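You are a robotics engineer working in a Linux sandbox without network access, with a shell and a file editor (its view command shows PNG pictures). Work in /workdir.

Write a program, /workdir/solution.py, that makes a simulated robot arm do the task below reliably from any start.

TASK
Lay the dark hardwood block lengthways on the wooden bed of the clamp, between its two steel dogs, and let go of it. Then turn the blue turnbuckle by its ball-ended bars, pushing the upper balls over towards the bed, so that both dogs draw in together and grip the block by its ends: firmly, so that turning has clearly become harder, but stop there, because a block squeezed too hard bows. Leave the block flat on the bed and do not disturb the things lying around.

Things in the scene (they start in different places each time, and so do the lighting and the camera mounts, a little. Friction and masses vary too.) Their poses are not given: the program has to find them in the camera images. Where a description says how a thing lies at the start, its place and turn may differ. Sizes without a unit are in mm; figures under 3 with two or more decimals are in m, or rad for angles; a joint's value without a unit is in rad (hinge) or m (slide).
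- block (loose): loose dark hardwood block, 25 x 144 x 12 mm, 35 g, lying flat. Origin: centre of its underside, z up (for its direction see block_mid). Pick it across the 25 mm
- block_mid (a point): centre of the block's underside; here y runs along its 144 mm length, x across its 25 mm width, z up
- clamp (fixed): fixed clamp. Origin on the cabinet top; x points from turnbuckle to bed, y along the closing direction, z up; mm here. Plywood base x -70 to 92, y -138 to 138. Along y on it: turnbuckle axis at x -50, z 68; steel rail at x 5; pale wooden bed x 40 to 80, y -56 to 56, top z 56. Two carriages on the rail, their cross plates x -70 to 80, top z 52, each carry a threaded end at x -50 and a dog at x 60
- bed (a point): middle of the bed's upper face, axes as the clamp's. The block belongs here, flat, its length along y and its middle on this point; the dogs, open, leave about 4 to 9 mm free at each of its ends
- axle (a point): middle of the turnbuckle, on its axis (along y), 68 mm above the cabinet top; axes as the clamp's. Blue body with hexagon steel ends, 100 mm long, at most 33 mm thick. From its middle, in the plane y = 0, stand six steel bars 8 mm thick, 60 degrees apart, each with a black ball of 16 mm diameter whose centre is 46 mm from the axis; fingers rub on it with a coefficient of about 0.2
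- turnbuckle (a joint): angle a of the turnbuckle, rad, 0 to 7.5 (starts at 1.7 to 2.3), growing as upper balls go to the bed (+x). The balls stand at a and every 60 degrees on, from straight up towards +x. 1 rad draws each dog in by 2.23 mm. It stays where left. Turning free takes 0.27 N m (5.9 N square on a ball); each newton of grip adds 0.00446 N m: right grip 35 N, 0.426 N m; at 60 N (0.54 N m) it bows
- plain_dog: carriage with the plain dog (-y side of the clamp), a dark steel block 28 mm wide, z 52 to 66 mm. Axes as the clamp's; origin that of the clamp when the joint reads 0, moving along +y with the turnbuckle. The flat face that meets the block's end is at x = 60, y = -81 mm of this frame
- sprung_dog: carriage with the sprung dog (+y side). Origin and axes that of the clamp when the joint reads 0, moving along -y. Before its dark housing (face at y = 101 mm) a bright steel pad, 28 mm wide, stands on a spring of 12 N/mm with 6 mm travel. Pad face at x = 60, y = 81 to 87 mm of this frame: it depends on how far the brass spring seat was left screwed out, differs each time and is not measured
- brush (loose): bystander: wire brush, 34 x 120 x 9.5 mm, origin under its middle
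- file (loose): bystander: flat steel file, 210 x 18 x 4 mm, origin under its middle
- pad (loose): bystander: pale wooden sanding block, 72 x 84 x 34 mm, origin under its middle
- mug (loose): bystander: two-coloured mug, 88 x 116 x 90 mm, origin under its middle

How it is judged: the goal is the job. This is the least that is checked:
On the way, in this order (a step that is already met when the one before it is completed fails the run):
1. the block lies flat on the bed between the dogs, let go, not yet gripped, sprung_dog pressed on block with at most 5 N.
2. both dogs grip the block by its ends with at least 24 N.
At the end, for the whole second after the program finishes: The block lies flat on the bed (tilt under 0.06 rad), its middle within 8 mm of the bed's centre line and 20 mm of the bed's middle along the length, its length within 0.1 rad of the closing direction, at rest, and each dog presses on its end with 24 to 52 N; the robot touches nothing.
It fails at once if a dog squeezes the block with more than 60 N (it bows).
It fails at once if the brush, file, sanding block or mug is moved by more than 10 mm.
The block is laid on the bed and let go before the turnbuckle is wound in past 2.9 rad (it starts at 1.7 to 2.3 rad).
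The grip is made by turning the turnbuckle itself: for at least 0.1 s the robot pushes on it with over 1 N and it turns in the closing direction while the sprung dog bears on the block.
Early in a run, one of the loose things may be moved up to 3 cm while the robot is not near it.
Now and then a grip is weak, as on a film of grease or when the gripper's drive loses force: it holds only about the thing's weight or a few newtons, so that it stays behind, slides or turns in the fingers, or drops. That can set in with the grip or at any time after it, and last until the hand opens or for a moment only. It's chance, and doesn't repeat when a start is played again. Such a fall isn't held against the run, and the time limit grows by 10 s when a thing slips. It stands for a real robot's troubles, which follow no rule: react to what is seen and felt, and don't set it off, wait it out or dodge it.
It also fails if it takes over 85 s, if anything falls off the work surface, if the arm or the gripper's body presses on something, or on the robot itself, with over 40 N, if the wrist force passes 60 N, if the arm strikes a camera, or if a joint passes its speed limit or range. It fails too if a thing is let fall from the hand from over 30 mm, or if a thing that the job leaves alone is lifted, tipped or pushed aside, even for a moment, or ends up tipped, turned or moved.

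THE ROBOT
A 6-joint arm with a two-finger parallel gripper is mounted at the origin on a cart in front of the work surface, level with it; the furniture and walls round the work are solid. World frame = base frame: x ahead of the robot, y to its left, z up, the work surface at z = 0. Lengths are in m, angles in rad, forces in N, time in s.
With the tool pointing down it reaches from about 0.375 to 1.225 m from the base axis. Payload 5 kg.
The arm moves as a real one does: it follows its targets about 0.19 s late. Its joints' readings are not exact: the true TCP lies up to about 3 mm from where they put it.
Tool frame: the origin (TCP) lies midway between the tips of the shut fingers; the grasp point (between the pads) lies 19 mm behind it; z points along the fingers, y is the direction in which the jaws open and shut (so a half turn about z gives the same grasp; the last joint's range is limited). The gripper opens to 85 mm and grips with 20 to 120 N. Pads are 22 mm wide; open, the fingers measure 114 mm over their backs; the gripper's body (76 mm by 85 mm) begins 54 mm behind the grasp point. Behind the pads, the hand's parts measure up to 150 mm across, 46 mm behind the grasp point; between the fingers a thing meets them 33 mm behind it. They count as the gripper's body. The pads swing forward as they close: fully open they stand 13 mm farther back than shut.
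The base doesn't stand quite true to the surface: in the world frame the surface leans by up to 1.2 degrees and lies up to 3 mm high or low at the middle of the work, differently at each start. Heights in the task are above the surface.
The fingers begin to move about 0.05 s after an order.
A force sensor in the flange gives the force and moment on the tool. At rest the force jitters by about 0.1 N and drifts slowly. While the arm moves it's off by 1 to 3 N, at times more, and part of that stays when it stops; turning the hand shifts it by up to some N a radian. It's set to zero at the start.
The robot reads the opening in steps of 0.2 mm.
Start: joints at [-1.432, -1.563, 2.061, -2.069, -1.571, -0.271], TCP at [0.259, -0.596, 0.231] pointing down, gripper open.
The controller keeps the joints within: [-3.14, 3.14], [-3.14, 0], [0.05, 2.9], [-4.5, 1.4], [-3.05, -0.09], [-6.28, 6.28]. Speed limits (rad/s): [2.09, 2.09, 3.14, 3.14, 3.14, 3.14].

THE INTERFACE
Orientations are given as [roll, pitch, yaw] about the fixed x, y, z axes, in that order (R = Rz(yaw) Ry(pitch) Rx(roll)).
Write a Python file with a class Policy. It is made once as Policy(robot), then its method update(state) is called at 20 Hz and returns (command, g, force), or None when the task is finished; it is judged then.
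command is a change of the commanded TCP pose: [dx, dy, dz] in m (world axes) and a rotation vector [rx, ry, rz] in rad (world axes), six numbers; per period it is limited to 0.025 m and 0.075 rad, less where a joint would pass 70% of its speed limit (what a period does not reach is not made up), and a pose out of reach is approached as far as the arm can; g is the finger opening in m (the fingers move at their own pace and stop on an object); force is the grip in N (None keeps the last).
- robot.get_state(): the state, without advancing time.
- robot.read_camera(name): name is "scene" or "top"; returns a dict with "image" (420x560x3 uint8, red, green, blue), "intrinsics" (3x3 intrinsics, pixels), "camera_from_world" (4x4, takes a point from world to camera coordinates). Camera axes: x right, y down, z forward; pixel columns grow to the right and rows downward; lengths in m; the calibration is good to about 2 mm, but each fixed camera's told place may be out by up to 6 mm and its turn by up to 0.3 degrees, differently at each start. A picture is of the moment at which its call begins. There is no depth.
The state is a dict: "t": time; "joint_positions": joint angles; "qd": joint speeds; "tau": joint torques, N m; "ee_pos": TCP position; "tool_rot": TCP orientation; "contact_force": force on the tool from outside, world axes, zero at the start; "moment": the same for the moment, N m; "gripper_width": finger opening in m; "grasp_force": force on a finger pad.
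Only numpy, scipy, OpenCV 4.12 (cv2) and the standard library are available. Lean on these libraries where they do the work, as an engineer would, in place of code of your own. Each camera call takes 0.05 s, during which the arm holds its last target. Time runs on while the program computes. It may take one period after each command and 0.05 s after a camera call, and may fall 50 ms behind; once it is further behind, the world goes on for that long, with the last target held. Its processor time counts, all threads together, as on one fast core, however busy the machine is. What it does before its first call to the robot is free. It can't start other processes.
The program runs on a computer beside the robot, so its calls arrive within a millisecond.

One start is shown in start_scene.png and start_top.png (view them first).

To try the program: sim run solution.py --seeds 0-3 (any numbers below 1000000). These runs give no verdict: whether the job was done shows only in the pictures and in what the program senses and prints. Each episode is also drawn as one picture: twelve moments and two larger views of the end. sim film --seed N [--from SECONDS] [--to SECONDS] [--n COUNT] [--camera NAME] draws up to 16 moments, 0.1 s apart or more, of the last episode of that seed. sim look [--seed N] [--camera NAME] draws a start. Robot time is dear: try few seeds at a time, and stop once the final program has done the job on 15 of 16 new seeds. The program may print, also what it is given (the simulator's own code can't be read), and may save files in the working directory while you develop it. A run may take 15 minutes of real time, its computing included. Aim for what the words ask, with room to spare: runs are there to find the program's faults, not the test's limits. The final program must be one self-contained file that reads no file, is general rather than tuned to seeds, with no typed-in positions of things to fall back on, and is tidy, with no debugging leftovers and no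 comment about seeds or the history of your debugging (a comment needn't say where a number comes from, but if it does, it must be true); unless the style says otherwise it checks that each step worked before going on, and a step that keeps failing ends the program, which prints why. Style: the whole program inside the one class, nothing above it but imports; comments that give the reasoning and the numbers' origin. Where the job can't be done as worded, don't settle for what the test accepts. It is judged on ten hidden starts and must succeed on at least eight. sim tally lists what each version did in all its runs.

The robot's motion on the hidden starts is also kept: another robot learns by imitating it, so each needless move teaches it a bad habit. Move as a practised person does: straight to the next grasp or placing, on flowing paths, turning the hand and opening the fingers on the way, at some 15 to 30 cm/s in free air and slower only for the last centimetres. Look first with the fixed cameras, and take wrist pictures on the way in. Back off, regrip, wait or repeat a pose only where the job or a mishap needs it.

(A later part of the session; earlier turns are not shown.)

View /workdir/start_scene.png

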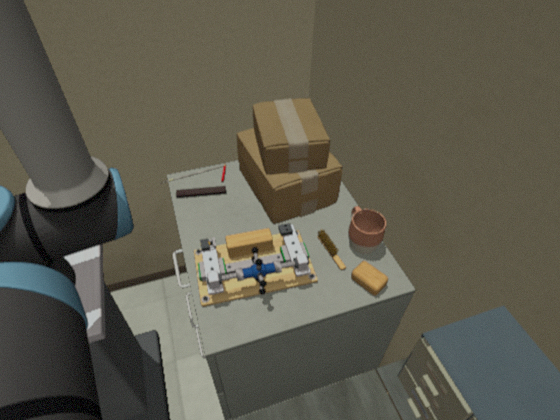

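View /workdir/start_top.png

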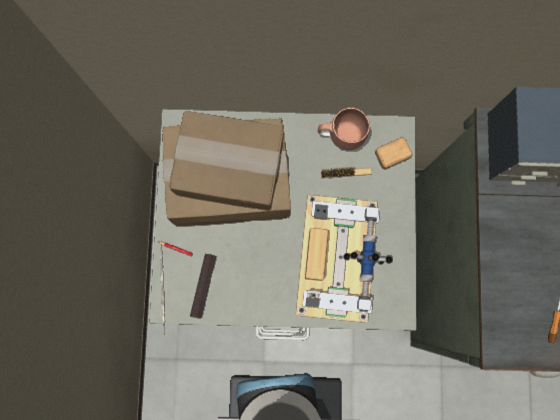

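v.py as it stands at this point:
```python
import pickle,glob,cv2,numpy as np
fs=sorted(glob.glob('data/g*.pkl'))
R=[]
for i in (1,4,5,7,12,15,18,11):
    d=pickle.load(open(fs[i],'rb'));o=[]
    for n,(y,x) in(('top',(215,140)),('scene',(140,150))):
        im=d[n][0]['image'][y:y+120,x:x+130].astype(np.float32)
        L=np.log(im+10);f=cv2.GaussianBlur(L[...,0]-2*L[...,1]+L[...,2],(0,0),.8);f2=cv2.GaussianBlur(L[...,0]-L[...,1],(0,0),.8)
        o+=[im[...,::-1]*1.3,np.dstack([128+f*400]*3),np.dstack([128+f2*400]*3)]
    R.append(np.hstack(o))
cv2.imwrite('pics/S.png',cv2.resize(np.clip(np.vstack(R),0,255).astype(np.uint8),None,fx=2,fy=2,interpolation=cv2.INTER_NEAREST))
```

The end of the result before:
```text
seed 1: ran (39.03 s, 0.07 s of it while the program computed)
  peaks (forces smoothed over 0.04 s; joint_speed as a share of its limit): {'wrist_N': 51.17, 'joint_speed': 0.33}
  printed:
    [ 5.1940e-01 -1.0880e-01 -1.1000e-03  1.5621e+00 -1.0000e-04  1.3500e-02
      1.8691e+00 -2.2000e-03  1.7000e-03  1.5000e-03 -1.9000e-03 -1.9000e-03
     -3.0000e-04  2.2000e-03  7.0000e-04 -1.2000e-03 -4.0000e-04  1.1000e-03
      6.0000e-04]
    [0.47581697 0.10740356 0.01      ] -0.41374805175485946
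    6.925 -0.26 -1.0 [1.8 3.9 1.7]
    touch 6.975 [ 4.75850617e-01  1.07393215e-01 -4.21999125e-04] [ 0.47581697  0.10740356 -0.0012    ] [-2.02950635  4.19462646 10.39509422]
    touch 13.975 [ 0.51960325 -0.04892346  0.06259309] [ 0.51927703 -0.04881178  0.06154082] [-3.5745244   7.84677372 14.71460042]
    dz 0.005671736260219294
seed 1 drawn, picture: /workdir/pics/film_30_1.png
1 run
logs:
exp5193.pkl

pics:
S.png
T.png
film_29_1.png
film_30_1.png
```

```bash
cd /workdir; python3 -c "import matplotlib;print(matplotlib.__version__)"; cat > v.py <<'E'
import pickle,glob,cv2,numpy as np
np.set_printoptions(precision=2,suppress=True,linewidth=200)
log,pics,P=pickle.load(open('logs/exp5193.pkl','rb'))
for i,l in enumerate(log):
    if i%4==0 or 6.8<l['t']<8.5 or 13.8<l['t']<14.7: print('%.2f %-6s'%(l['t'],l['tag']),l['ee_pos']*1e3,(l['cmd']-l['ee_pos'])*1e3,l['contact_force'],l['moment']*10,'%.1f %.1f'%(l['gripper_width']*1e3,l['grasp_force']))
T=[];S=[]
for d in pics[1:13]:
    T.append(cv2.resize(d['top']['image'][170:350,170:400,::-1],None,fx=2,fy=2,interpolation=cv2.INTER_CUBIC))
    S.append(cv2.resize(d['scene']['image'][150:310,160:320,::-1],None,fx=3,fy=3,interpolation=cv2.INTER_CUBIC))
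for n,L in(('T',T),('S',S)):
    cv2.imwrite(f'pics/{n}.png',np.vstack([np.hstack(L[i*4:i*4+4]) for i in range(3)]))
E
python3 v.py
```

View /workdir/pics/T.png

View /workdir/pics/S.png

```text
0.00 fly    [ 258.98 -596.2   231.34] [ 0.13  0.43 -0.03] [0. 0. 0.] [0.13 0.09 0.05] 85.5 0.0
0.38 fly    [ 259.21 -595.37  231.31] [ 2.93  9.42 -0.72] [-0.46 -0.37 -0.39] [-0.33  0.07 -0.02] 66.3 0.0
0.57 fly    [ 261.89 -586.77  230.66] [ 6.92 22.46 -1.65] [0.57 0.1  0.96] [-0.58  0.37 -0.03] 50.1 0.0
0.78 fly    [ 268.08 -566.9   229.25] [10.56 34.48 -2.57] [ 0.09  0.23 -1.43] [-0.51  0.19 -0.05] 50.1 0.0
0.97 fly    [ 277.52 -536.68  227.14] [13.62 44.82 -3.41] [ 1.07 -0.47 -0.27] [-0.4   0.13  0.08] 50.1 0.0
1.18 fly    [ 289.73 -497.54  224.36] [16.08 53.31 -4.11] [-1.08 -0.04 -1.41] [-0.14  0.12  0.15] 50.1 0.0
1.38 fly    [ 304.24 -451.05  221.03] [17.96 59.98 -4.66] [1.38 1.21 0.72] [-0.26 -0.08  0.17] 50.1 0.0
1.57 fly    [ 320.53 -398.82  217.24] [19.26 64.84 -5.03] [ 0.48  1.78 -1.29] [-0.24  0.01  0.02] 50.1 0.0
1.77 fly    [ 338.11 -342.43  213.12] [20.   67.91 -5.25] [-0.14  1.5  -0.14] [-0.09  0.12  0.25] 50.1 0.0
1.98 fly    [ 356.45 -283.45  208.75] [20.23 69.17 -5.28] [1.1  1.78 0.4 ] [ 0.02 -0.03  0.3 ] 50.1 0.0
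2.17 fly    [ 375.05 -223.51  204.27] [19.96 68.69 -5.14] [ 3.38  3.39 -0.37] [-0.04 -0.27  0.32] 50.1 0.0
2.38 fly    [ 393.37 -164.13  199.87] [19.23 66.4  -4.9 ] [1.69 2.61 1.06] [0.14 0.03 0.4 ] 50.1 0.0
2.58 fly    [ 410.95 -106.92  195.65] [18.03 62.34 -4.56] [ 1.91  3.78 -0.54] [0.28 0.05 0.32] 50.1 0.0
2.77 fly    [427.29 -53.35 191.75] [16.38 56.41 -4.14] [1.19 2.58 1.42] [ 0.33 -0.19  0.4 ] 50.1 0.0
2.98 fly    [442.    -5.   188.27] [14.16 48.62 -3.61] [ 0.54  2.92 -0.51] [ 0.57 -0.14  0.65] 50.1 0.0
3.17 fly    [454.56  36.58 185.25] [11.42 38.92 -2.92] [ 2.32  2.61 -0.09] [ 0.58 -0.12  0.54] 50.1 0.0
3.38 fly    [464.58  69.76 182.81] [ 8.08 27.38 -2.06] [ 1.78  3.12 -0.53] [ 0.62 -0.34  0.69] 50.1 0.0
3.58 fly    [471.53  92.98 181.08] [ 4.15 13.99 -1.05] [ 2.07  3.53 -0.59] [ 0.82 -0.39  0.73] 50.1 0.0
3.88 fly    [475.55 106.47 180.02] [ 0.27  0.94 -7.58] [ 1.87  3.96 -0.2 ] [ 0.49 -0.11  0.6 ] 50.1 0.0
4.08 fly    [476.05 107.27 172.64] [ -0.23   0.13 -28.82] [1.97 4.05 0.58] [ 0.31 -0.27  0.69] 50.1 0.0
4.28 fly    [476.3  107.34 147.19] [ -0.48   0.06 -44.22] [3.   3.66 0.62] [ 0.26 -0.18  0.6 ] 50.1 0.0
4.47 fly    [476.5  107.33 108.62] [ -0.69   0.08 -48.93] [2.19 3.49 0.74] [ 0.17 -0.25  0.68] 50.1 0.0
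4.67 fly    [476.49 107.33  66.23] [ -0.67   0.07 -42.5 ] [ 2.62  2.18 -0.49] [ 0.27 -0.24  0.68] 50.1 0.0
4.88 fly    [476.17 107.33  29.84] [ -0.36   0.07 -24.95] [2.67 3.51 0.14] [ 0.2  -0.23  0.74] 50.1 0.0
5.08 fly    [475.71 107.39   8.98] [ 0.11  0.01 -4.98] [ 1.61  3.68 -0.61] [ 0.14 -0.02  0.78] 50.1 0.0
5.28 touch  [475.77 107.42   4.56] [ 0.05 -0.01 -0.56] [2.5  3.72 0.43] [ 0.18 -0.29  0.77] 50.1 0.0
5.58 touch  [475.81 107.4    4.02] [ 0.    0.   -0.02] [2.06 3.51 0.43] [ 0.11 -0.    0.67] 50.1 0.0
5.78 touch  [475.82 107.41   3.99] [-0.01 -0.01 -0.59] [1.82 3.88 0.57] [ 0.32 -0.24  0.65] 50.1 0.0
5.97 touch  [475.81 107.39   3.48] [ 0.01  0.02 -0.88] [1.52 3.68 0.49] [ 0.29 -0.13  0.63] 50.1 0.0
6.17 touch  [475.82 107.41   2.73] [-0.01 -0.   -0.93] [1.66 3.59 0.32] [ 0.25 -0.19  0.67] 50.1 0.0
6.38 touch  [475.8  107.41   1.92] [ 0.02 -0.01 -0.92] [1.41 3.86 0.27] [ 0.39 -0.15  0.57] 50.1 0.0
6.58 touch  [475.85 107.4    1.15] [-0.03  0.01 -0.95] [1.62 3.85 0.51] [ 0.18 -0.02  0.53] 50.1 0.0
6.78 touch  [475.83 107.39   0.33] [-0.01  0.01 -0.93] [2.07 3.63 0.34] [ 0.29 -0.07  0.65] 50.1 0.0
6.83 touch  [475.81 107.41   0.12] [ 0.01 -0.01 -0.92] [2.04 3.73 0.44] [0.27 0.01 0.71] 50.1 0.0
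6.88 touch  [475.81 107.41  -0.07] [ 0.01 -0.   -0.93] [2.2  3.86 0.29] [ 0.07 -0.02  0.77] 50.1 0.0
6.92 touch  [475.83 107.41  -0.26] [-0.01 -0.   -0.94] [1.85 3.86 1.68] [-0.22  0.92  0.68] 50.1 0.8
6.97 touch  [475.85 107.39  -0.42] [-0.03  0.01  4.  ] [-2.03  4.19 10.4 ] [-0.91 13.   -0.38] 50.1 5.0
7.03 touch  [475.92 107.35  -0.53] [-0.1   0.05  4.1 ] [-6.08  4.87 20.01] [-1.76 26.14 -1.51] 50.1 9.7
7.08 touch  [475.83 107.4   -0.27] [-0.01  0.01  3.85] [0.87 4.38 2.74] [1.63 4.2  0.3 ] 50.1 1.3
7.12 touch  [475.76 107.41   0.67] [ 0.05 -0.01  2.91] [1.83 3.9  0.7 ] [ 0.26 -0.04  0.7 ] 50.1 0.0
7.17 touch  [475.79 107.4    1.69] [ 0.03 -0.    1.89] [1.79 3.76 0.03] [ 0.25 -0.03  0.65] 50.1 0.0
7.22 close  [475.87 107.4    2.46] [-0.06  0.    1.11] [ 1.95  3.1  -0.11] [0.26 0.16 0.45] 50.1 0.0
7.28 close  [475.87 107.39   2.94] [-0.05  0.02  0.64] [ 2.11  3.03 -0.17] [ 0.28 -0.24  0.76] 50.1 0.0
7.33 close  [475.85 107.41   3.21] [-0.04 -0.01  0.37] [ 1.94  3.26 -0.04] [ 0.18 -0.    0.63] 44.1 0.0
7.38 close  [475.86 107.4    3.38] [-0.04  0.    0.2 ] [ 1.87  3.46 -0.05] [ 0.29 -0.3   0.66] 36.7 0.0
7.42 close  [475.85 107.39   3.47] [-0.03  0.01  0.1 ] [1.66 3.19 0.11] [-0.11  0.19  0.6 ] 29.3 0.1
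7.47 close  [475.92 107.39   3.6 ] [-0.1   0.02 -0.02] [1.5  3.85 8.31] [0.   3.21 0.01] 23.9 39.5
7.53 close  [476.01 107.39   3.7 ] [-0.2   0.02 -0.12] [1.13 3.72 3.43] [ 0.49  2.08 -0.16] 23.9 39.3
7.58 close  [476.01 107.37   3.71] [-0.19  0.03 -0.13] [1.71 3.46 2.83] [0.47 0.67 0.03] 23.9 39.1
7.62 close  [475.98 107.39   3.69] [-0.16  0.02 -0.12] [1.91 3.82 2.47] [0.61 0.4  0.08] 23.9 39.1
7.67 close  [475.98 107.39   3.69] [-0.16  0.02 -0.11] [1.8  3.57 2.47] [0.56 0.37 0.15] 23.9 39.1
7.72 close  [476.   107.38   3.7 ] [-0.19  0.02 -0.12] [1.98 3.53 2.24] [0.5  0.01 0.08] 23.9 39.1
7.78 close  [475.98 107.39   3.69] [-0.16  0.02 -0.11] [1.94 3.61 2.31] [0.2  0.07 0.08] 23.9 39.1
7.83 close  [475.97 107.39   3.69] [-0.15  0.02 -0.11] [2.   3.71 2.43] [ 0.36 -0.1   0.18] 23.9 39.1
7.88 close  [475.98 107.39   3.7 ] [-0.17  0.01 -0.13] [2.02 3.49 2.24] [ 0.46 -0.13  0.17] 23.9 39.1
7.92 close  [475.97 107.38   3.68] [-0.15  0.02 -0.11] [1.79 3.5  2.31] [0.38 0.09 0.08] 23.9 39.1
7.97 close  [475.98 107.4    3.7 ] [-0.17  0.   -0.12] [2.03 3.48 2.22] [ 0.28 -0.06  0.27] 23.9 39.1
8.03 close  [475.99 107.38   3.71] [-0.18  0.03 -0.13] [1.69 3.66 2.21] [ 0.37 -0.24  0.12] 23.9 39.1
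8.07 close  [475.98 107.38   3.7 ] [-0.17  0.03 -0.12] [1.97 3.5  2.37] [0.37 0.08 0.36] 23.9 39.1
8.12 close  [475.97 107.4    3.69] [-0.16  0.01 -0.11] [2.18 3.48 2.32] [ 0.55 -0.17  0.35] 23.9 39.1
8.18 close  [475.97 107.4    3.69] [-0.15  0.01 -0.11] [1.83 3.73 2.49] [0.46 0.18 0.14] 23.9 39.1
8.22 lift   [475.98 107.39   3.69] [-0.16  0.01  0.59] [1.67 3.27 2.6 ] [ 0.45 -0.06  0.25] 23.9 39.1
8.38 lift   [475.96 107.39   3.67] [-0.14  0.02  2.61] [1.74 3.59 2.33] [ 0.42 -0.31  0.03] 23.9 39.1
8.43 lift   [475.93 107.4    3.72] [-0.11  0.01  5.71] [ 1.91  3.15 -0.47] [ 0.24 -0.15  0.68] 23.9 39.2
8.47 lift   [475.78 107.41   4.  ] [ 0.04 -0.    9.61] [ 2.    3.45 -1.07] [0.23 0.02 0.61] 23.9 39.2
8.68 lift   [475.67 107.4   12.76] [ 0.15  0.01 24.76] [ 1.76  3.22 -1.8 ] [0.32 0.21 0.52] 23.9 39.2
8.88 lift   [475.88 107.39  34.28] [-0.06  0.01 31.78] [ 1.91  3.01 -0.82] [ 0.16 -0.05  0.69] 23.9 39.2
9.07 lift   [476.07 107.39  61.57] [-0.25  0.02 28.4 ] [ 1.76  2.94 -0.86] [0.3  0.04 0.58] 23.9 39.2
9.28 lift   [476.11 107.37  85.68] [-0.29  0.04 14.32] [ 1.91  4.01 -0.27] [0.46 0.11 0.69] 23.9 39.2
9.47 lift   [476.03 107.39  97.77] [-0.22  0.02  2.23] [ 2.14  3.25 -0.25] [0.29 0.12 0.67] 23.9 39.2
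9.68 lift   [475.83 107.42  99.75] [-0.01 -0.01  0.25] [ 2.43  3.76 -0.44] [ 0.3 -0.2  0.6] 23.9 39.2
9.97 carry  [475.86 107.07  99.94] [ 2.08 -7.25 -0.48] [ 1.9   3.96 -0.63] [0.75 0.21 0.77] 23.9 39.2
10.18 carry  [477.77 100.29  99.46] [  5.73 -20.28  -1.4 ] [2.26 4.66 0.2 ] [0.88 0.29 0.71] 23.9 39.2
10.38 carry  [482.87  82.44  98.2 ] [  8.35 -30.03  -2.09] [ 2.49  4.17 -0.08] [0.94 0.26 0.79] 23.9 39.2
10.57 carry  [490.3   56.36  96.37] [  9.6  -34.86  -2.45] [ 2.14  4.67 -1.24] [0.41 0.19 0.76] 23.9 39.2
10.78 carry  [497.02  26.87  93.02] [ 11.23 -35.18  -1.21] [-13.36   3.53   1.49] [-4.43 46.33 -1.16] 23.9 39.4
10.97 carry  [504.68  -2.44  90.37] [ 10.36 -30.13  -0.28] [3.98 4.43 1.73] [-0.43 -1.96  0.67] 23.5 48.3
11.18 carry  [513.99 -28.27  90.44] [  5.05 -18.54  -1.36] [1.66 4.99 0.05] [-0.23 -0.35  1.06] 23.5 48.3
11.38 carry  [518.25 -43.8   89.28] [ 1.35 -5.01 -0.34] [ 2.81  5.57 -0.03] [-0.32 -0.17  1.  ] 23.5 48.3
11.57 carry  [519.42 -48.19  88.96] [ 0.18 -0.62 -0.02] [ 2.2   5.55 -0.5 ] [ 0.24 -0.27  1.17] 23.5 48.3
11.88 carry  [519.56 -48.77  88.92] [ 0.01 -0.04 -2.47] [ 2.08  5.64 -0.59] [ 0.47 -0.11  1.11] 23.5 48.3
12.07 carry  [519.66 -48.83  86.23] [ -0.27   0.02 -12.84] [ 2.48  5.8  -0.42] [0.2  0.01 1.15] 23.5 48.3
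12.28 carry  [519.47 -48.83  75.28] [ -0.19   0.02 -10.34] [ 2.11  5.88 -0.42] [ 0.26 -0.1   0.94] 23.5 48.3
12.47 carry  [519.32 -48.87  66.83] [-0.04  0.05 -1.89] [-0.81  6.18  5.12] [1.97 3.59 1.48] 23.5 49.1
12.68 carry  [519.46 -48.91  65.34] [-0.18  0.09 -0.4 ] [0.4  6.62 5.35] [1.99 1.23 1.38] 23.5 49.1
12.97 place  [519.47 -48.9   65.15] [-0.19  0.09 -0.21] [-0.18  6.19  5.31] [1.62 2.21 1.19] 23.5 49.1
13.18 place  [519.46 -48.89  65.15] [-0.18  0.08 -0.61] [-0.39  6.33  5.39] [1.66 2.36 1.36] 23.5 49.1
13.38 place  [519.43 -48.87  64.79] [-0.16  0.06 -1.05] [0.57 5.52 5.34] [-1.56 -0.13  0.43] 23.5 49.1
13.57 place  [519.5 -48.9  64.1] [-0.22  0.09 -1.16] [-0.36  6.43  6.19] [2.02 1.81 1.47] 23.5 49.3
13.78 place  [519.53 -48.88  63.32] [-0.26  0.07 -1.17] [0.45 6.61 5.65] [2.24 0.44 1.53] 23.5 49.3
13.82 place  [519.55 -48.94  63.13] [-0.27  0.13 -1.19] [0.8  5.41 4.88] [-1.07  0.04  0.61] 23.5 49.3
13.88 place  [519.57 -48.93  62.93] [-0.29  0.11 -1.18] [1.58 6.35 4.82] [ 2.17 -1.58  1.48] 23.5 49.2
13.93 place  [519.56 -48.91  62.72] [-0.29  0.1  -1.18] [0.51 6.77 6.06] [ 2.34 -0.12  1.54] 23.5 49.4
13.97 place  [519.6  -48.92  62.59] [-0.33  0.11  0.3 ] [-3.57  7.85 14.71] [ 6.45 12.62  1.52] 23.5 50.4
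14.03 place  [519.63 -48.96  62.5 ] [-0.35  0.15  0.39] [-7.79  9.1  21.97] [10.31 24.52  1.56] 23.5 51.2
14.07 place  [519.65 -48.97  62.54] [-0.37  0.16  0.36] [-7.13  9.36 19.79] [ 9.53 22.23  1.45] 23.5 51.0
14.12 place  [519.6  -48.92  62.67] [-0.32  0.11  0.22] [-1.46  7.28  9.02] [3.85 6.38 1.54] 23.5 49.8
14.18 place  [519.58 -48.92  62.81] [-0.3   0.11  0.09] [0.98 6.43 5.07] [ 1.64 -0.53  1.42] 23.5 49.3
14.22 place  [519.58 -48.91  62.93] [-0.3   0.1  -0.04] [1.2  6.43 4.66] [ 1.7  -1.2   1.59] 23.5 49.3
14.28 place  [519.54 -48.89  63.  ] [-0.27  0.08 -0.11] [1.29 6.52 4.33] [ 1.72 -1.19  1.64] 23.5 49.2
14.32 open   [519.55 -48.9   63.05] [-0.27  0.09 -0.15] [1.44 6.47 4.34] [ 1.62 -1.56  1.4 ] 23.5 49.2
14.47 open   [519.57 -48.92  63.13] [-0.29  0.11 -0.24] [1.56 6.38 3.83] [ 1.54 -2.2   1.42] 23.5 49.2
14.53 open   [519.41 -48.86  63.03] [-0.14  0.05 -0.13] [ 1.68  6.08 -0.01] [0.48 0.14 0.93] 29.5 0.0
14.57 open   [519.3  -48.82  62.92] [-0.02  0.01 -0.03] [2.04 6.06 0.1 ] [0.47 0.11 0.97] 36.9 0.0
14.62 open   [519.29 -48.81  62.93] [-0.02 -0.   -0.03] [ 2.12  5.92 -0.02] [0.31 0.09 1.  ] 43.9 0.0
14.68 open   [519.27 -48.8   62.89] [ 0.01 -0.01  0.  ] [ 2.28  5.88 -0.28] [ 0.31 -0.22  1.07] 44.9 0.0
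14.88 open   [519.27 -48.81  62.9 ] [ 0.01 -0.   -0.01] [ 2.27  5.91 -0.06] [ 0.43 -0.05  1.14] 44.9 0.0
15.07 open   [519.26 -48.82  62.89] [0.13 0.01 3.7 ] [ 2.26  6.13 -0.05] [ 0.41 -0.15  1.11] 44.9 0.0
15.28 open   [519.24 -48.71  67.01] [ 0.87 -0.1  23.1 ] [ 1.58  6.3  -1.37] [ 0.4  -0.15  0.88] 44.9 0.0
15.47 open   [520.04 -48.83  87.18] [ 1.04  0.02 34.52] [ 2.06  4.91 -0.03] [0.43 0.13 1.02] 44.9 0.0
15.68 open   [521.18 -48.93 116.69] [ 0.61  0.11 28.53] [ 1.36  6.11 -0.4 ] [ 0.25 -0.21  1.01] 44.9 0.0
15.88 back   [522.   -48.94 140.62] [-0.13 -3.86  8.06] [1.72 5.16 0.52] [ 0.09 -0.21  1.01] 44.9 0.0
16.07 back   [521.96 -53.48 147.71] [ -0.34 -26.06  -0.59] [ 1.62  5.8  -0.58] [ 1.38 -0.11  0.73] 16.7 0.0
16.27 back   [521.81 -76.56 147.21] [ -0.58 -43.39  -2.44] [ 2.47  7.42 -0.15] [ 1.04 -0.05  1.04] 0.0 0.0
16.48 back   [ 521.67 -114.1   145.11] [ -0.82 -46.25  -2.69] [ 1.14  6.07 -1.08] [ 0.41 -0.14  1.01] 0.0 0.0
16.68 back   [ 521.3  -153.65  142.85] [ -0.7  -33.46  -1.99] [1.9  5.13 0.36] [-0.26 -0.04  0.99] 0.0 0.0
16.88 back   [ 520.85 -181.61  141.23] [-0.31 -9.48 -2.77] [ 1.83  5.05 -0.48] [-0.87  0.11  0.96] 0.0 0.0
17.07 back   [ 520.67 -190.02  138.35] [ -0.31  -1.07 -12.31] [2.04 5.29 0.06] [ 0.   -0.14  1.01] 0.0 0.0
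17.27 back   [ 520.47 -191.02  127.7 ] [ -0.27  -0.07 -14.08] [1.84 5.09 0.3 ] [ 0.28 -0.16  0.92] 0.0 0.0
17.48 back   [ 520.18 -191.05  115.93] [-0.01 -0.04 -4.47] [ 2.39  5.62 -0.03] [ 0.4  -0.07  0.85] 0.0 0.0
17.68 back   [ 520.43 -191.45  112.36] [-0.26  0.36 -0.9 ] [1.42 2.3  4.88] [-8.29  0.63  1.01] -0.0 2.6
17.98 push0  [ 520.56 -191.62  112.02] [-0.38  1.47 -0.56] [1.49 2.2  5.87] [-9.43  1.38  1.05] -0.0 2.9
18.18 push0  [ 520.65 -190.85  112.13] [-0.43  4.83 -0.67] [ 0.75 -2.36  6.76] [-20.95   3.69   0.91] -0.0 5.0
18.38 push0  [ 520.97 -187.94  112.57] [-0.74  3.98 -0.87] [ 1.57 -3.39 12.28] [-22.82   1.44   0.99] -0.0 6.7
18.57 push0  [ 521.19 -185.48  113.  ] [-0.9   6.06 -0.62] [-0.51 -3.45 14.71] [-23.12   6.7    1.19] -0.0 7.7
18.77 push0  [ 521.27 -181.36  113.65] [-0.94  6.53 -1.03] [-1.01 -2.22 16.47] [-19.64   7.98   1.07] -0.0 8.1
18.98 push0  [ 521.42 -176.67  113.92] [-1.06  6.44 -1.53] [ 2.4  -0.71 14.83] [-15.54  -0.98   0.86] -0.0 7.1
19.18 push0  [ 521.52 -172.06  113.79] [-1.13  6.37 -2.09] [ 1.43  0.23 16.85] [-11.31   0.4    0.99] -0.0 7.6
19.38 push0  [ 521.41 -167.32  112.98] [-0.99  6.08 -2.42] [ 2.8   0.25 11.43] [-11.63  -1.42   1.03] -0.0 5.5
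19.57 hold   [ 521.24 -162.79  111.73] [-0.82  2.65 -1.52] [2.89 2.33 9.78] [-7.25 -1.81  1.05] -0.0 4.7
19.77 hold   [ 521.22 -161.06  111.19] [-0.79  0.92 -0.98] [2.91 2.27 9.92] [-6.39 -2.67  0.81] -0.0 4.8
19.98 hold   [ 521.21 -160.87  111.13] [-0.79  0.73 -0.91] [ 2.64  2.31 10.16] [-6.34 -2.46  0.88] -0.0 4.8
20.18 off    [ 521.21 -160.83  111.12] [-0.79  0.4  -0.91] [ 2.48  2.56 10.26] [-6.4  -2.57  0.69] -0.0 4.8
20.48 off    [ 521.1  -161.3   111.02] [-0.71 -2.54 -0.81] [2.43 2.65 7.25] [-6.24 -1.13  0.96] -0.0 3.6
20.68 off    [ 520.5  -163.26  110.35] [-0.11 -0.88 -0.13] [2.13 4.93 0.47] [ 0.06 -0.15  0.98] -0.0 0.1
20.88 off    [ 520.39 -164.02  110.22] [ 0.   -0.12 -0.01] [1.84 4.99 0.06] [ 0.28 -0.22  0.79] 0.0 0.0
21.07 off    [ 520.38 -164.11  110.2 ] [ 0.02 -0.03  0.86] [1.89 5.21 0.23] [0.27 0.04 0.77] 0.0 0.0
21.27 off    [ 520.31 -164.07  111.73] [ 0.28 -0.06 13.69] [ 2.11  5.98 -0.68] [ 0.4  -0.01  1.03] 0.0 0.0
21.48 off    [ 520.53 -164.12  123.5 ] [ 0.25 -0.01 16.26] [ 2.16  5.75 -0.42] [ 0.24 -0.16  0.98] 0.0 0.0
21.68 back   [ 520.9  -164.29  136.85] [-0.13 -2.66  3.77] [2.03 5.65 0.42] [ 0.35 -0.09  0.96] 0.0 0.0
21.88 back   [ 520.83 -166.93  140.23] [ -0.14 -10.24   0.39] [2.19 5.59 0.13] [ 0.77 -0.23  1.09] 0.0 0.0
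22.07 back   [ 520.7  -175.92  140.58] [ -0.13 -14.8    0.04] [2.8  6.   0.18] [ 0.42 -0.09  1.04] 0.0 0.0
22.27 back   [ 520.63 -188.7   140.64] [ -0.17 -14.45  -0.01] [3.   5.48 0.41] [ 0.23 -0.19  1.05] 0.0 0.0
22.48 back   [ 520.5  -201.01  140.63] [-0.11 -9.03 -0.  ] [2.64 5.7  0.23] [ 0.21 -0.1   1.11] 0.0 0.0
22.68 back   [ 520.44 -208.5   140.56] [-0.13 -1.87 -5.99] [2.31 5.49 0.48] [ 0.07 -0.17  1.1 ] 0.0 0.0
22.88 back   [ 520.45 -210.28  134.91] [ -0.38  -0.1  -18.46] [2.29 5.95 1.12] [ 0.21 -0.02  0.89] 0.0 0.0
23.07 back   [ 520.2  -210.44  119.06] [ -0.32   0.06 -16.43] [2.04 6.36 0.04] [ 0.3  -0.01  0.85] 0.0 0.0
23.27 back   [ 519.83 -210.33  105.5 ] [ 0.05 -0.05 -3.64] [ 1.85  5.7  -0.06] [ 0.21 -0.12  0.78] 0.0 0.0
23.48 back   [ 519.84 -210.36  102.26] [ 0.04 -0.03 -0.39] [2.18 5.41 0.14] [-0.01  0.07  1.1 ] 0.0 0.1
23.77 push1  [ 519.89 -210.35  101.89] [-0.    1.87 -0.02] [2.16 5.33 0.73] [-0.95 -0.02  1.01] -0.0 0.3
23.98 push1  [ 520.06 -209.23  102.21] [-0.13  4.59 -0.35] [ 0.46 -3.5   2.95] [-25.66   5.75   1.3 ] -0.0 4.9
24.18 push1  [ 520.72 -207.12  103.14] [-0.76  4.54  0.16] [ -1.15 -10.14  12.6 ] [-42.45   8.35   1.29] -0.0 9.5
24.38 push1  [ 520.89 -204.84  104.63] [-0.86  6.05  1.26] [ -2.91 -11.1   14.24] [-44.96  14.01   1.42] -0.0 10.4
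24.57 push1  [ 520.96 -201.16  107.  ] [-0.87  6.42  1.08] [-2.76 -9.81 14.54] [-40.35  13.37   1.6 ] -0.0 9.8
24.77 push1  [ 521.04 -197.07  109.2 ] [-0.89  6.57  0.66] [-1.77 -7.84 15.14] [-35.75  12.65   1.51] -0.0 9.2
24.98 push1  [ 521.12 -192.77  111.05] [-0.9   6.65  0.16] [-2.11 -6.93 15.6 ] [-31.75  12.34   1.42] -0.0 9.1
25.18 push1  [ 521.23 -188.33  112.49] [-0.97  6.72 -0.38] [-1.65 -4.86 17.87] [-27.69  12.08   1.34] -0.0 9.1
25.38 push1  [ 521.31 -183.76  113.46] [-1.    6.73 -0.89] [-2.46 -3.23 18.33] [-22.91  11.83   1.45] -0.0 9.2
25.57 push1  [ 521.53 -179.05  113.99] [-1.18  6.62 -1.43] [ 2.35 -1.43 16.26] [-17.46  -1.24   0.94] -0.0 7.9
25.77 push1  [ 521.61 -174.41  114.08] [-1.23  6.55 -2.  ] [ 1.96  0.25 18.22] [-13.11   0.02   1.13] -0.0 8.4
25.98 push1  [ 521.62 -169.69  113.62] [-1.21  6.34 -2.46] [ 3.53  1.65 15.79] [-8.9  -3.53  0.76] -0.0 7.4
26.18 hold   [ 521.32 -164.88  112.36] [-0.89  4.83 -2.18] [ 2.7   1.98 10.1 ] [-8.59 -1.75  0.88] -0.0 5.0
26.38 hold   [ 521.19 -161.42  111.27] [-0.76  1.38 -1.09] [3.16 2.64 9.75] [-6.59 -2.75  0.81] -0.0 4.7
26.57 hold   [ 521.21 -160.81  111.1 ] [-0.78  0.76 -0.92] [ 3.01  2.35 10.02] [-6.32 -2.5   0.72] -0.0 4.7
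26.77 hold   [ 521.2  -160.75  111.09] [-0.78  0.7  -0.91] [ 2.91  2.36 10.  ] [-6.53 -2.67  0.8 ] -0.0 4.7
27.07 off    [ 521.19 -160.79  111.09] [-0.79 -1.25 -0.91] [ 3.13  2.92 10.06] [-5.86 -2.5   0.72] -0.0 4.7
27.27 off    [ 520.81 -162.2   110.68] [-0.42 -1.84 -0.5 ] [2.69 4.27 2.6 ] [-3.05 -0.63  0.72] -0.0 1.4
27.48 off    [ 520.41 -163.72  110.21] [-0.02 -0.32 -0.03] [2.06 5.79 0.01] [0.18 0.07 0.85] 0.0 0.0
27.68 off    [ 520.38 -164.02  110.18] [ 0.01 -0.03 -0.  ] [ 2.17  5.47 -0.14] [ 0.23 -0.11  0.94] 0.0 0.0
27.88 off    [ 520.36 -164.04  110.25] [ 0.12 -0.01  6.5 ] [ 1.85  5.65 -0.54] [ 0.23 -0.21  0.99] 0.0 0.0
28.07 off    [ 520.36 -163.95  116.27] [ 0.35 -0.1  17.77] [ 2.62  5.63 -0.61] [ 0.26 -0.22  0.83] 0.0 0.0
28.27 back   [ 520.75 -164.11  131.2 ] [ 0.05 -0.26  9.56] [ 1.94  4.35 -0.04] [ 0.22 -0.21  0.94] 0.0 0.0
28.48 back   [ 520.86 -164.78  139.63] [-0.08 -6.5   4.11] [2.55 5.59 0.36] [ 0.6  -0.03  0.93] 0.0 0.0
28.68 back   [ 520.77 -170.6   143.31] [ -0.03 -13.14   5.81] [ 1.99  5.71 -0.33] [0.66 0.03 1.11] 0.0 0.0
28.88 back   [ 520.77 -182.02  148.35] [ -0.07 -15.3    6.64] [2.28 6.02 0.48] [ 0.51 -0.24  1.13] 0.0 0.0
29.07 back   [ 520.75 -195.14  154.06] [ -0.08 -12.42   5.35] [ 2.39  5.4  -0.04] [ 0.18 -0.16  1.11] 0.0 0.0
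29.27 back   [ 520.74 -205.66  158.61] [-0.08 -4.72  1.57] [1.66 5.63 0.13] [-0.13 -0.04  1.18] 0.0 0.0
29.48 back   [ 520.74 -209.8   159.57] [-0.19 -0.57 -7.51] [1.83 5.88 0.2 ] [-0.05  0.06  1.07] 0.0 0.0
29.68 back   [ 520.61 -210.34  152.98] [ -0.2   -0.04 -11.56] [ 2.65  5.79 -0.1 ] [ 0.22 -0.14  1.06] 0.0 0.0
29.88 back   [ 520.42 -210.36  143.23] [-0.06 -0.02 -5.37] [2.09 5.74 0.09] [ 0.4  -0.14  1.03] 0.0 0.0
30.07 back   [ 520.32 -210.33  138.58] [ 0.04 -0.05 -0.71] [2.19 5.42 0.58] [0.1  0.01 0.8 ] 0.0 0.0
30.27 air0   [ 520.36 -210.37  137.95] [ 0.    0.25 -0.09] [1.92 5.58 0.31] [ 0.29 -0.14  1.04] 0.0 0.0
30.48 air0   [ 520.38 -209.89  137.88] [ 0.02  3.61 -0.02] [2.4  5.81 0.45] [0.11 0.03 1.1 ] 0.0 0.0
30.68 air0   [ 520.4  -206.86  137.87] [ 0.01  2.48 -0.01] [2.16 5.72 0.08] [ 0.42 -0.04  1.02] 0.0 0.0
30.88 air0   [ 520.38 -204.34  138.15] [0.1  3.63 2.48] [ 2.03  5.36 -0.08] [ 0.06 -0.35  1.05] 0.0 0.0
31.07 air0   [ 520.46 -201.17  140.28] [0.08 4.39 2.75] [ 2.43  5.37 -0.37] [0.16 0.02 0.69] 0.0 0.0
31.27 air0   [ 520.54 -197.37  142.67] [0.07 4.73 2.35] [2.37 4.81 0.45] [ 0.05 -0.12  1.03] 0.0 0.0
31.48 air0   [ 520.59 -193.25  144.69] [0.07 4.93 1.9 ] [2.24 5.47 0.06] [ 0.27 -0.12  1.03] 0.0 0.0
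31.68 air0   [ 520.66 -188.97  146.33] [0.06 5.11 1.39] [ 2.06  5.47 -0.72] [ 0.35 -0.07  0.93] 0.0 0.0
31.88 air0   [ 520.72 -184.53  147.53] [0.05 5.21 0.87] [1.67 5.56 0.24] [0.3  0.12 0.85] 0.0 0.0
32.08 air0   [ 520.75 -179.98  148.26] [0.06 5.26 0.36] [ 1.81  5.46 -0.5 ] [ 0.12 -0.25  0.97] 0.0 0.0
32.27 air0   [ 520.81 -175.42  148.55] [ 0.04  5.28 -0.17] [1.95 4.94 0.27] [ 0.13 -0.23  0.96] 0.0 0.0
32.48 air0   [ 520.84 -170.82  148.39] [ 0.04  5.23 -0.71] [1.86 5.42 0.22] [ 0.37 -0.16  0.94] 0.0 0.0
32.67 air0   [ 520.87 -166.29  147.76] [ 0.03  5.15 -1.23] [1.88 5.34 0.06] [ 0.15 -0.12  0.77] 0.0 0.0
32.88 hold   [ 520.9  -161.91  146.72] [ 0.01  1.87 -0.54] [1.85 5.65 0.65] [ 0.62 -0.01  0.93] 0.0 0.0
33.08 hold   [ 520.89 -160.26  146.24] [ 0.02  0.22 -0.06] [1.86 5.34 0.1 ] [ 0.37 -0.17  0.8 ] 0.0 0.0
33.27 hold   [ 520.9  -160.06  146.19] [ 0.01  0.02 -0.02] [ 1.8   5.18 -0.02] [ 0.23 -0.23  0.95] 0.0 0.0
33.48 back   [ 520.91 -160.05  146.2 ] [-0.01 -0.36  0.08] [1.93 4.88 0.13] [ 0.44 -0.24  0.8 ] 0.0 0.0
33.67 back   [ 520.84 -160.75  146.37] [ 0.03 -7.16  2.07] [2.16 6.07 0.28] [ 0.74 -0.1   1.13] 0.0 0.0
33.88 back   [ 520.87 -167.17  148.22] [ -0.07 -14.27   4.1 ] [1.86 5.81 0.47] [ 0.83 -0.    0.98] 0.0 0.0
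34.08 back   [ 520.83 -179.56  151.76] [ -0.09 -16.64   4.79] [ 2.25  5.48 -0.08] [ 0.41 -0.1   1.07] 0.0 0.0
34.27 back   [ 520.79 -193.85  155.89] [ -0.11 -13.46   3.85] [1.39 5.35 0.53] [ 0.24 -0.19  0.96] 0.0 0.0
34.48 back   [ 520.73 -205.22  159.16] [-0.07 -5.16  1.02] [2.3  5.54 0.13] [-0.12 -0.09  0.94] 0.0 0.0
34.67 back   [ 520.73 -209.72  159.65] [-0.18 -0.65 -7.59] [1.81 5.43 0.63] [ 0.21 -0.2   0.95] 0.0 0.0
34.88 back   [ 520.63 -210.34  153.01] [ -0.23  -0.03 -11.59] [ 2.69  4.89 -0.01] [ 0.37 -0.22  0.97] 0.0 0.0
35.08 back   [ 520.43 -210.36  143.23] [-0.07 -0.02 -5.37] [ 2.15  5.34 -0.18] [ 0.09 -0.2   0.85] 0.0 0.0
35.27 back   [ 520.3  -210.35  138.57] [ 0.06 -0.03 -0.71] [1.97 5.67 0.24] [ 0.25 -0.08  0.96] 0.0 0.0
35.48 air1   [ 520.34 -210.36  137.93] [ 0.02  0.24 -0.07] [1.88 5.54 0.4 ] [ 0.37 -0.19  0.97] 0.0 0.0
35.67 air1   [ 520.38 -209.91  137.9 ] [ 0.01  3.63 -0.04] [1.88 5.36 0.35] [ 0.01 -0.12  0.99] 0.0 0.0
35.88 air1   [ 520.39 -206.85  137.87] [ 0.02  2.48 -0.01] [1.9  5.74 0.35] [ 0.45 -0.04  1.08] 0.0 0.0
36.08 air1   [ 520.37 -203.92  138.42] [0.18 7.13 4.61] [ 2.19  5.21 -0.07] [-0.03 -0.11  0.98] 0.0 0.0
36.27 air1   [ 520.55 -197.72  142.34] [0.12 9.4  4.25] [ 1.86  5.38 -0.14] [ 0.07 -0.29  1.2 ] 0.0 0.0
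36.48 air1   [ 520.67 -189.56  145.98] [ 0.1  10.25  2.41] [ 1.98  4.99 -0.05] [ 0.3  -0.22  0.94] 0.0 0.0
36.67 air1   [ 520.78 -180.66  148.02] [ 0.07 10.53  0.36] [1.96 4.83 0.59] [ 0.38 -0.1   0.97] 0.0 0.0
36.88 air1   [ 520.86 -171.51  148.28] [ 0.04 10.38 -1.74] [1.91 5.12 0.36] [ 0.26 -0.08  0.96] 0.0 0.0
37.08 hold   [ 520.87 -163.44  147.01] [ 0.03  2.3  -0.47] [2.13 5.46 0.4 ] [ 0.77 -0.17  1.03] 0.0 0.0
37.27 hold   [ 520.88 -161.38  146.57] [ 0.02  0.24 -0.04] [2.03 5.58 0.07] [ 0.43 -0.01  0.99] 0.0 0.0
37.48 hold   [ 520.88 -161.15  146.52] [0.02 0.02 0.01] [ 2.16  5.36 -0.05] [0.4  0.02 0.84] 0.0 0.0
Traceback (most recent call last):
  File "<string>", line 1, in <module>
    import matplotlib;print(matplotlib.__version__)
    ^^^^^^^^^^^^^^^^^
ModuleNotFoundError: No module named 'matplotlib'
```

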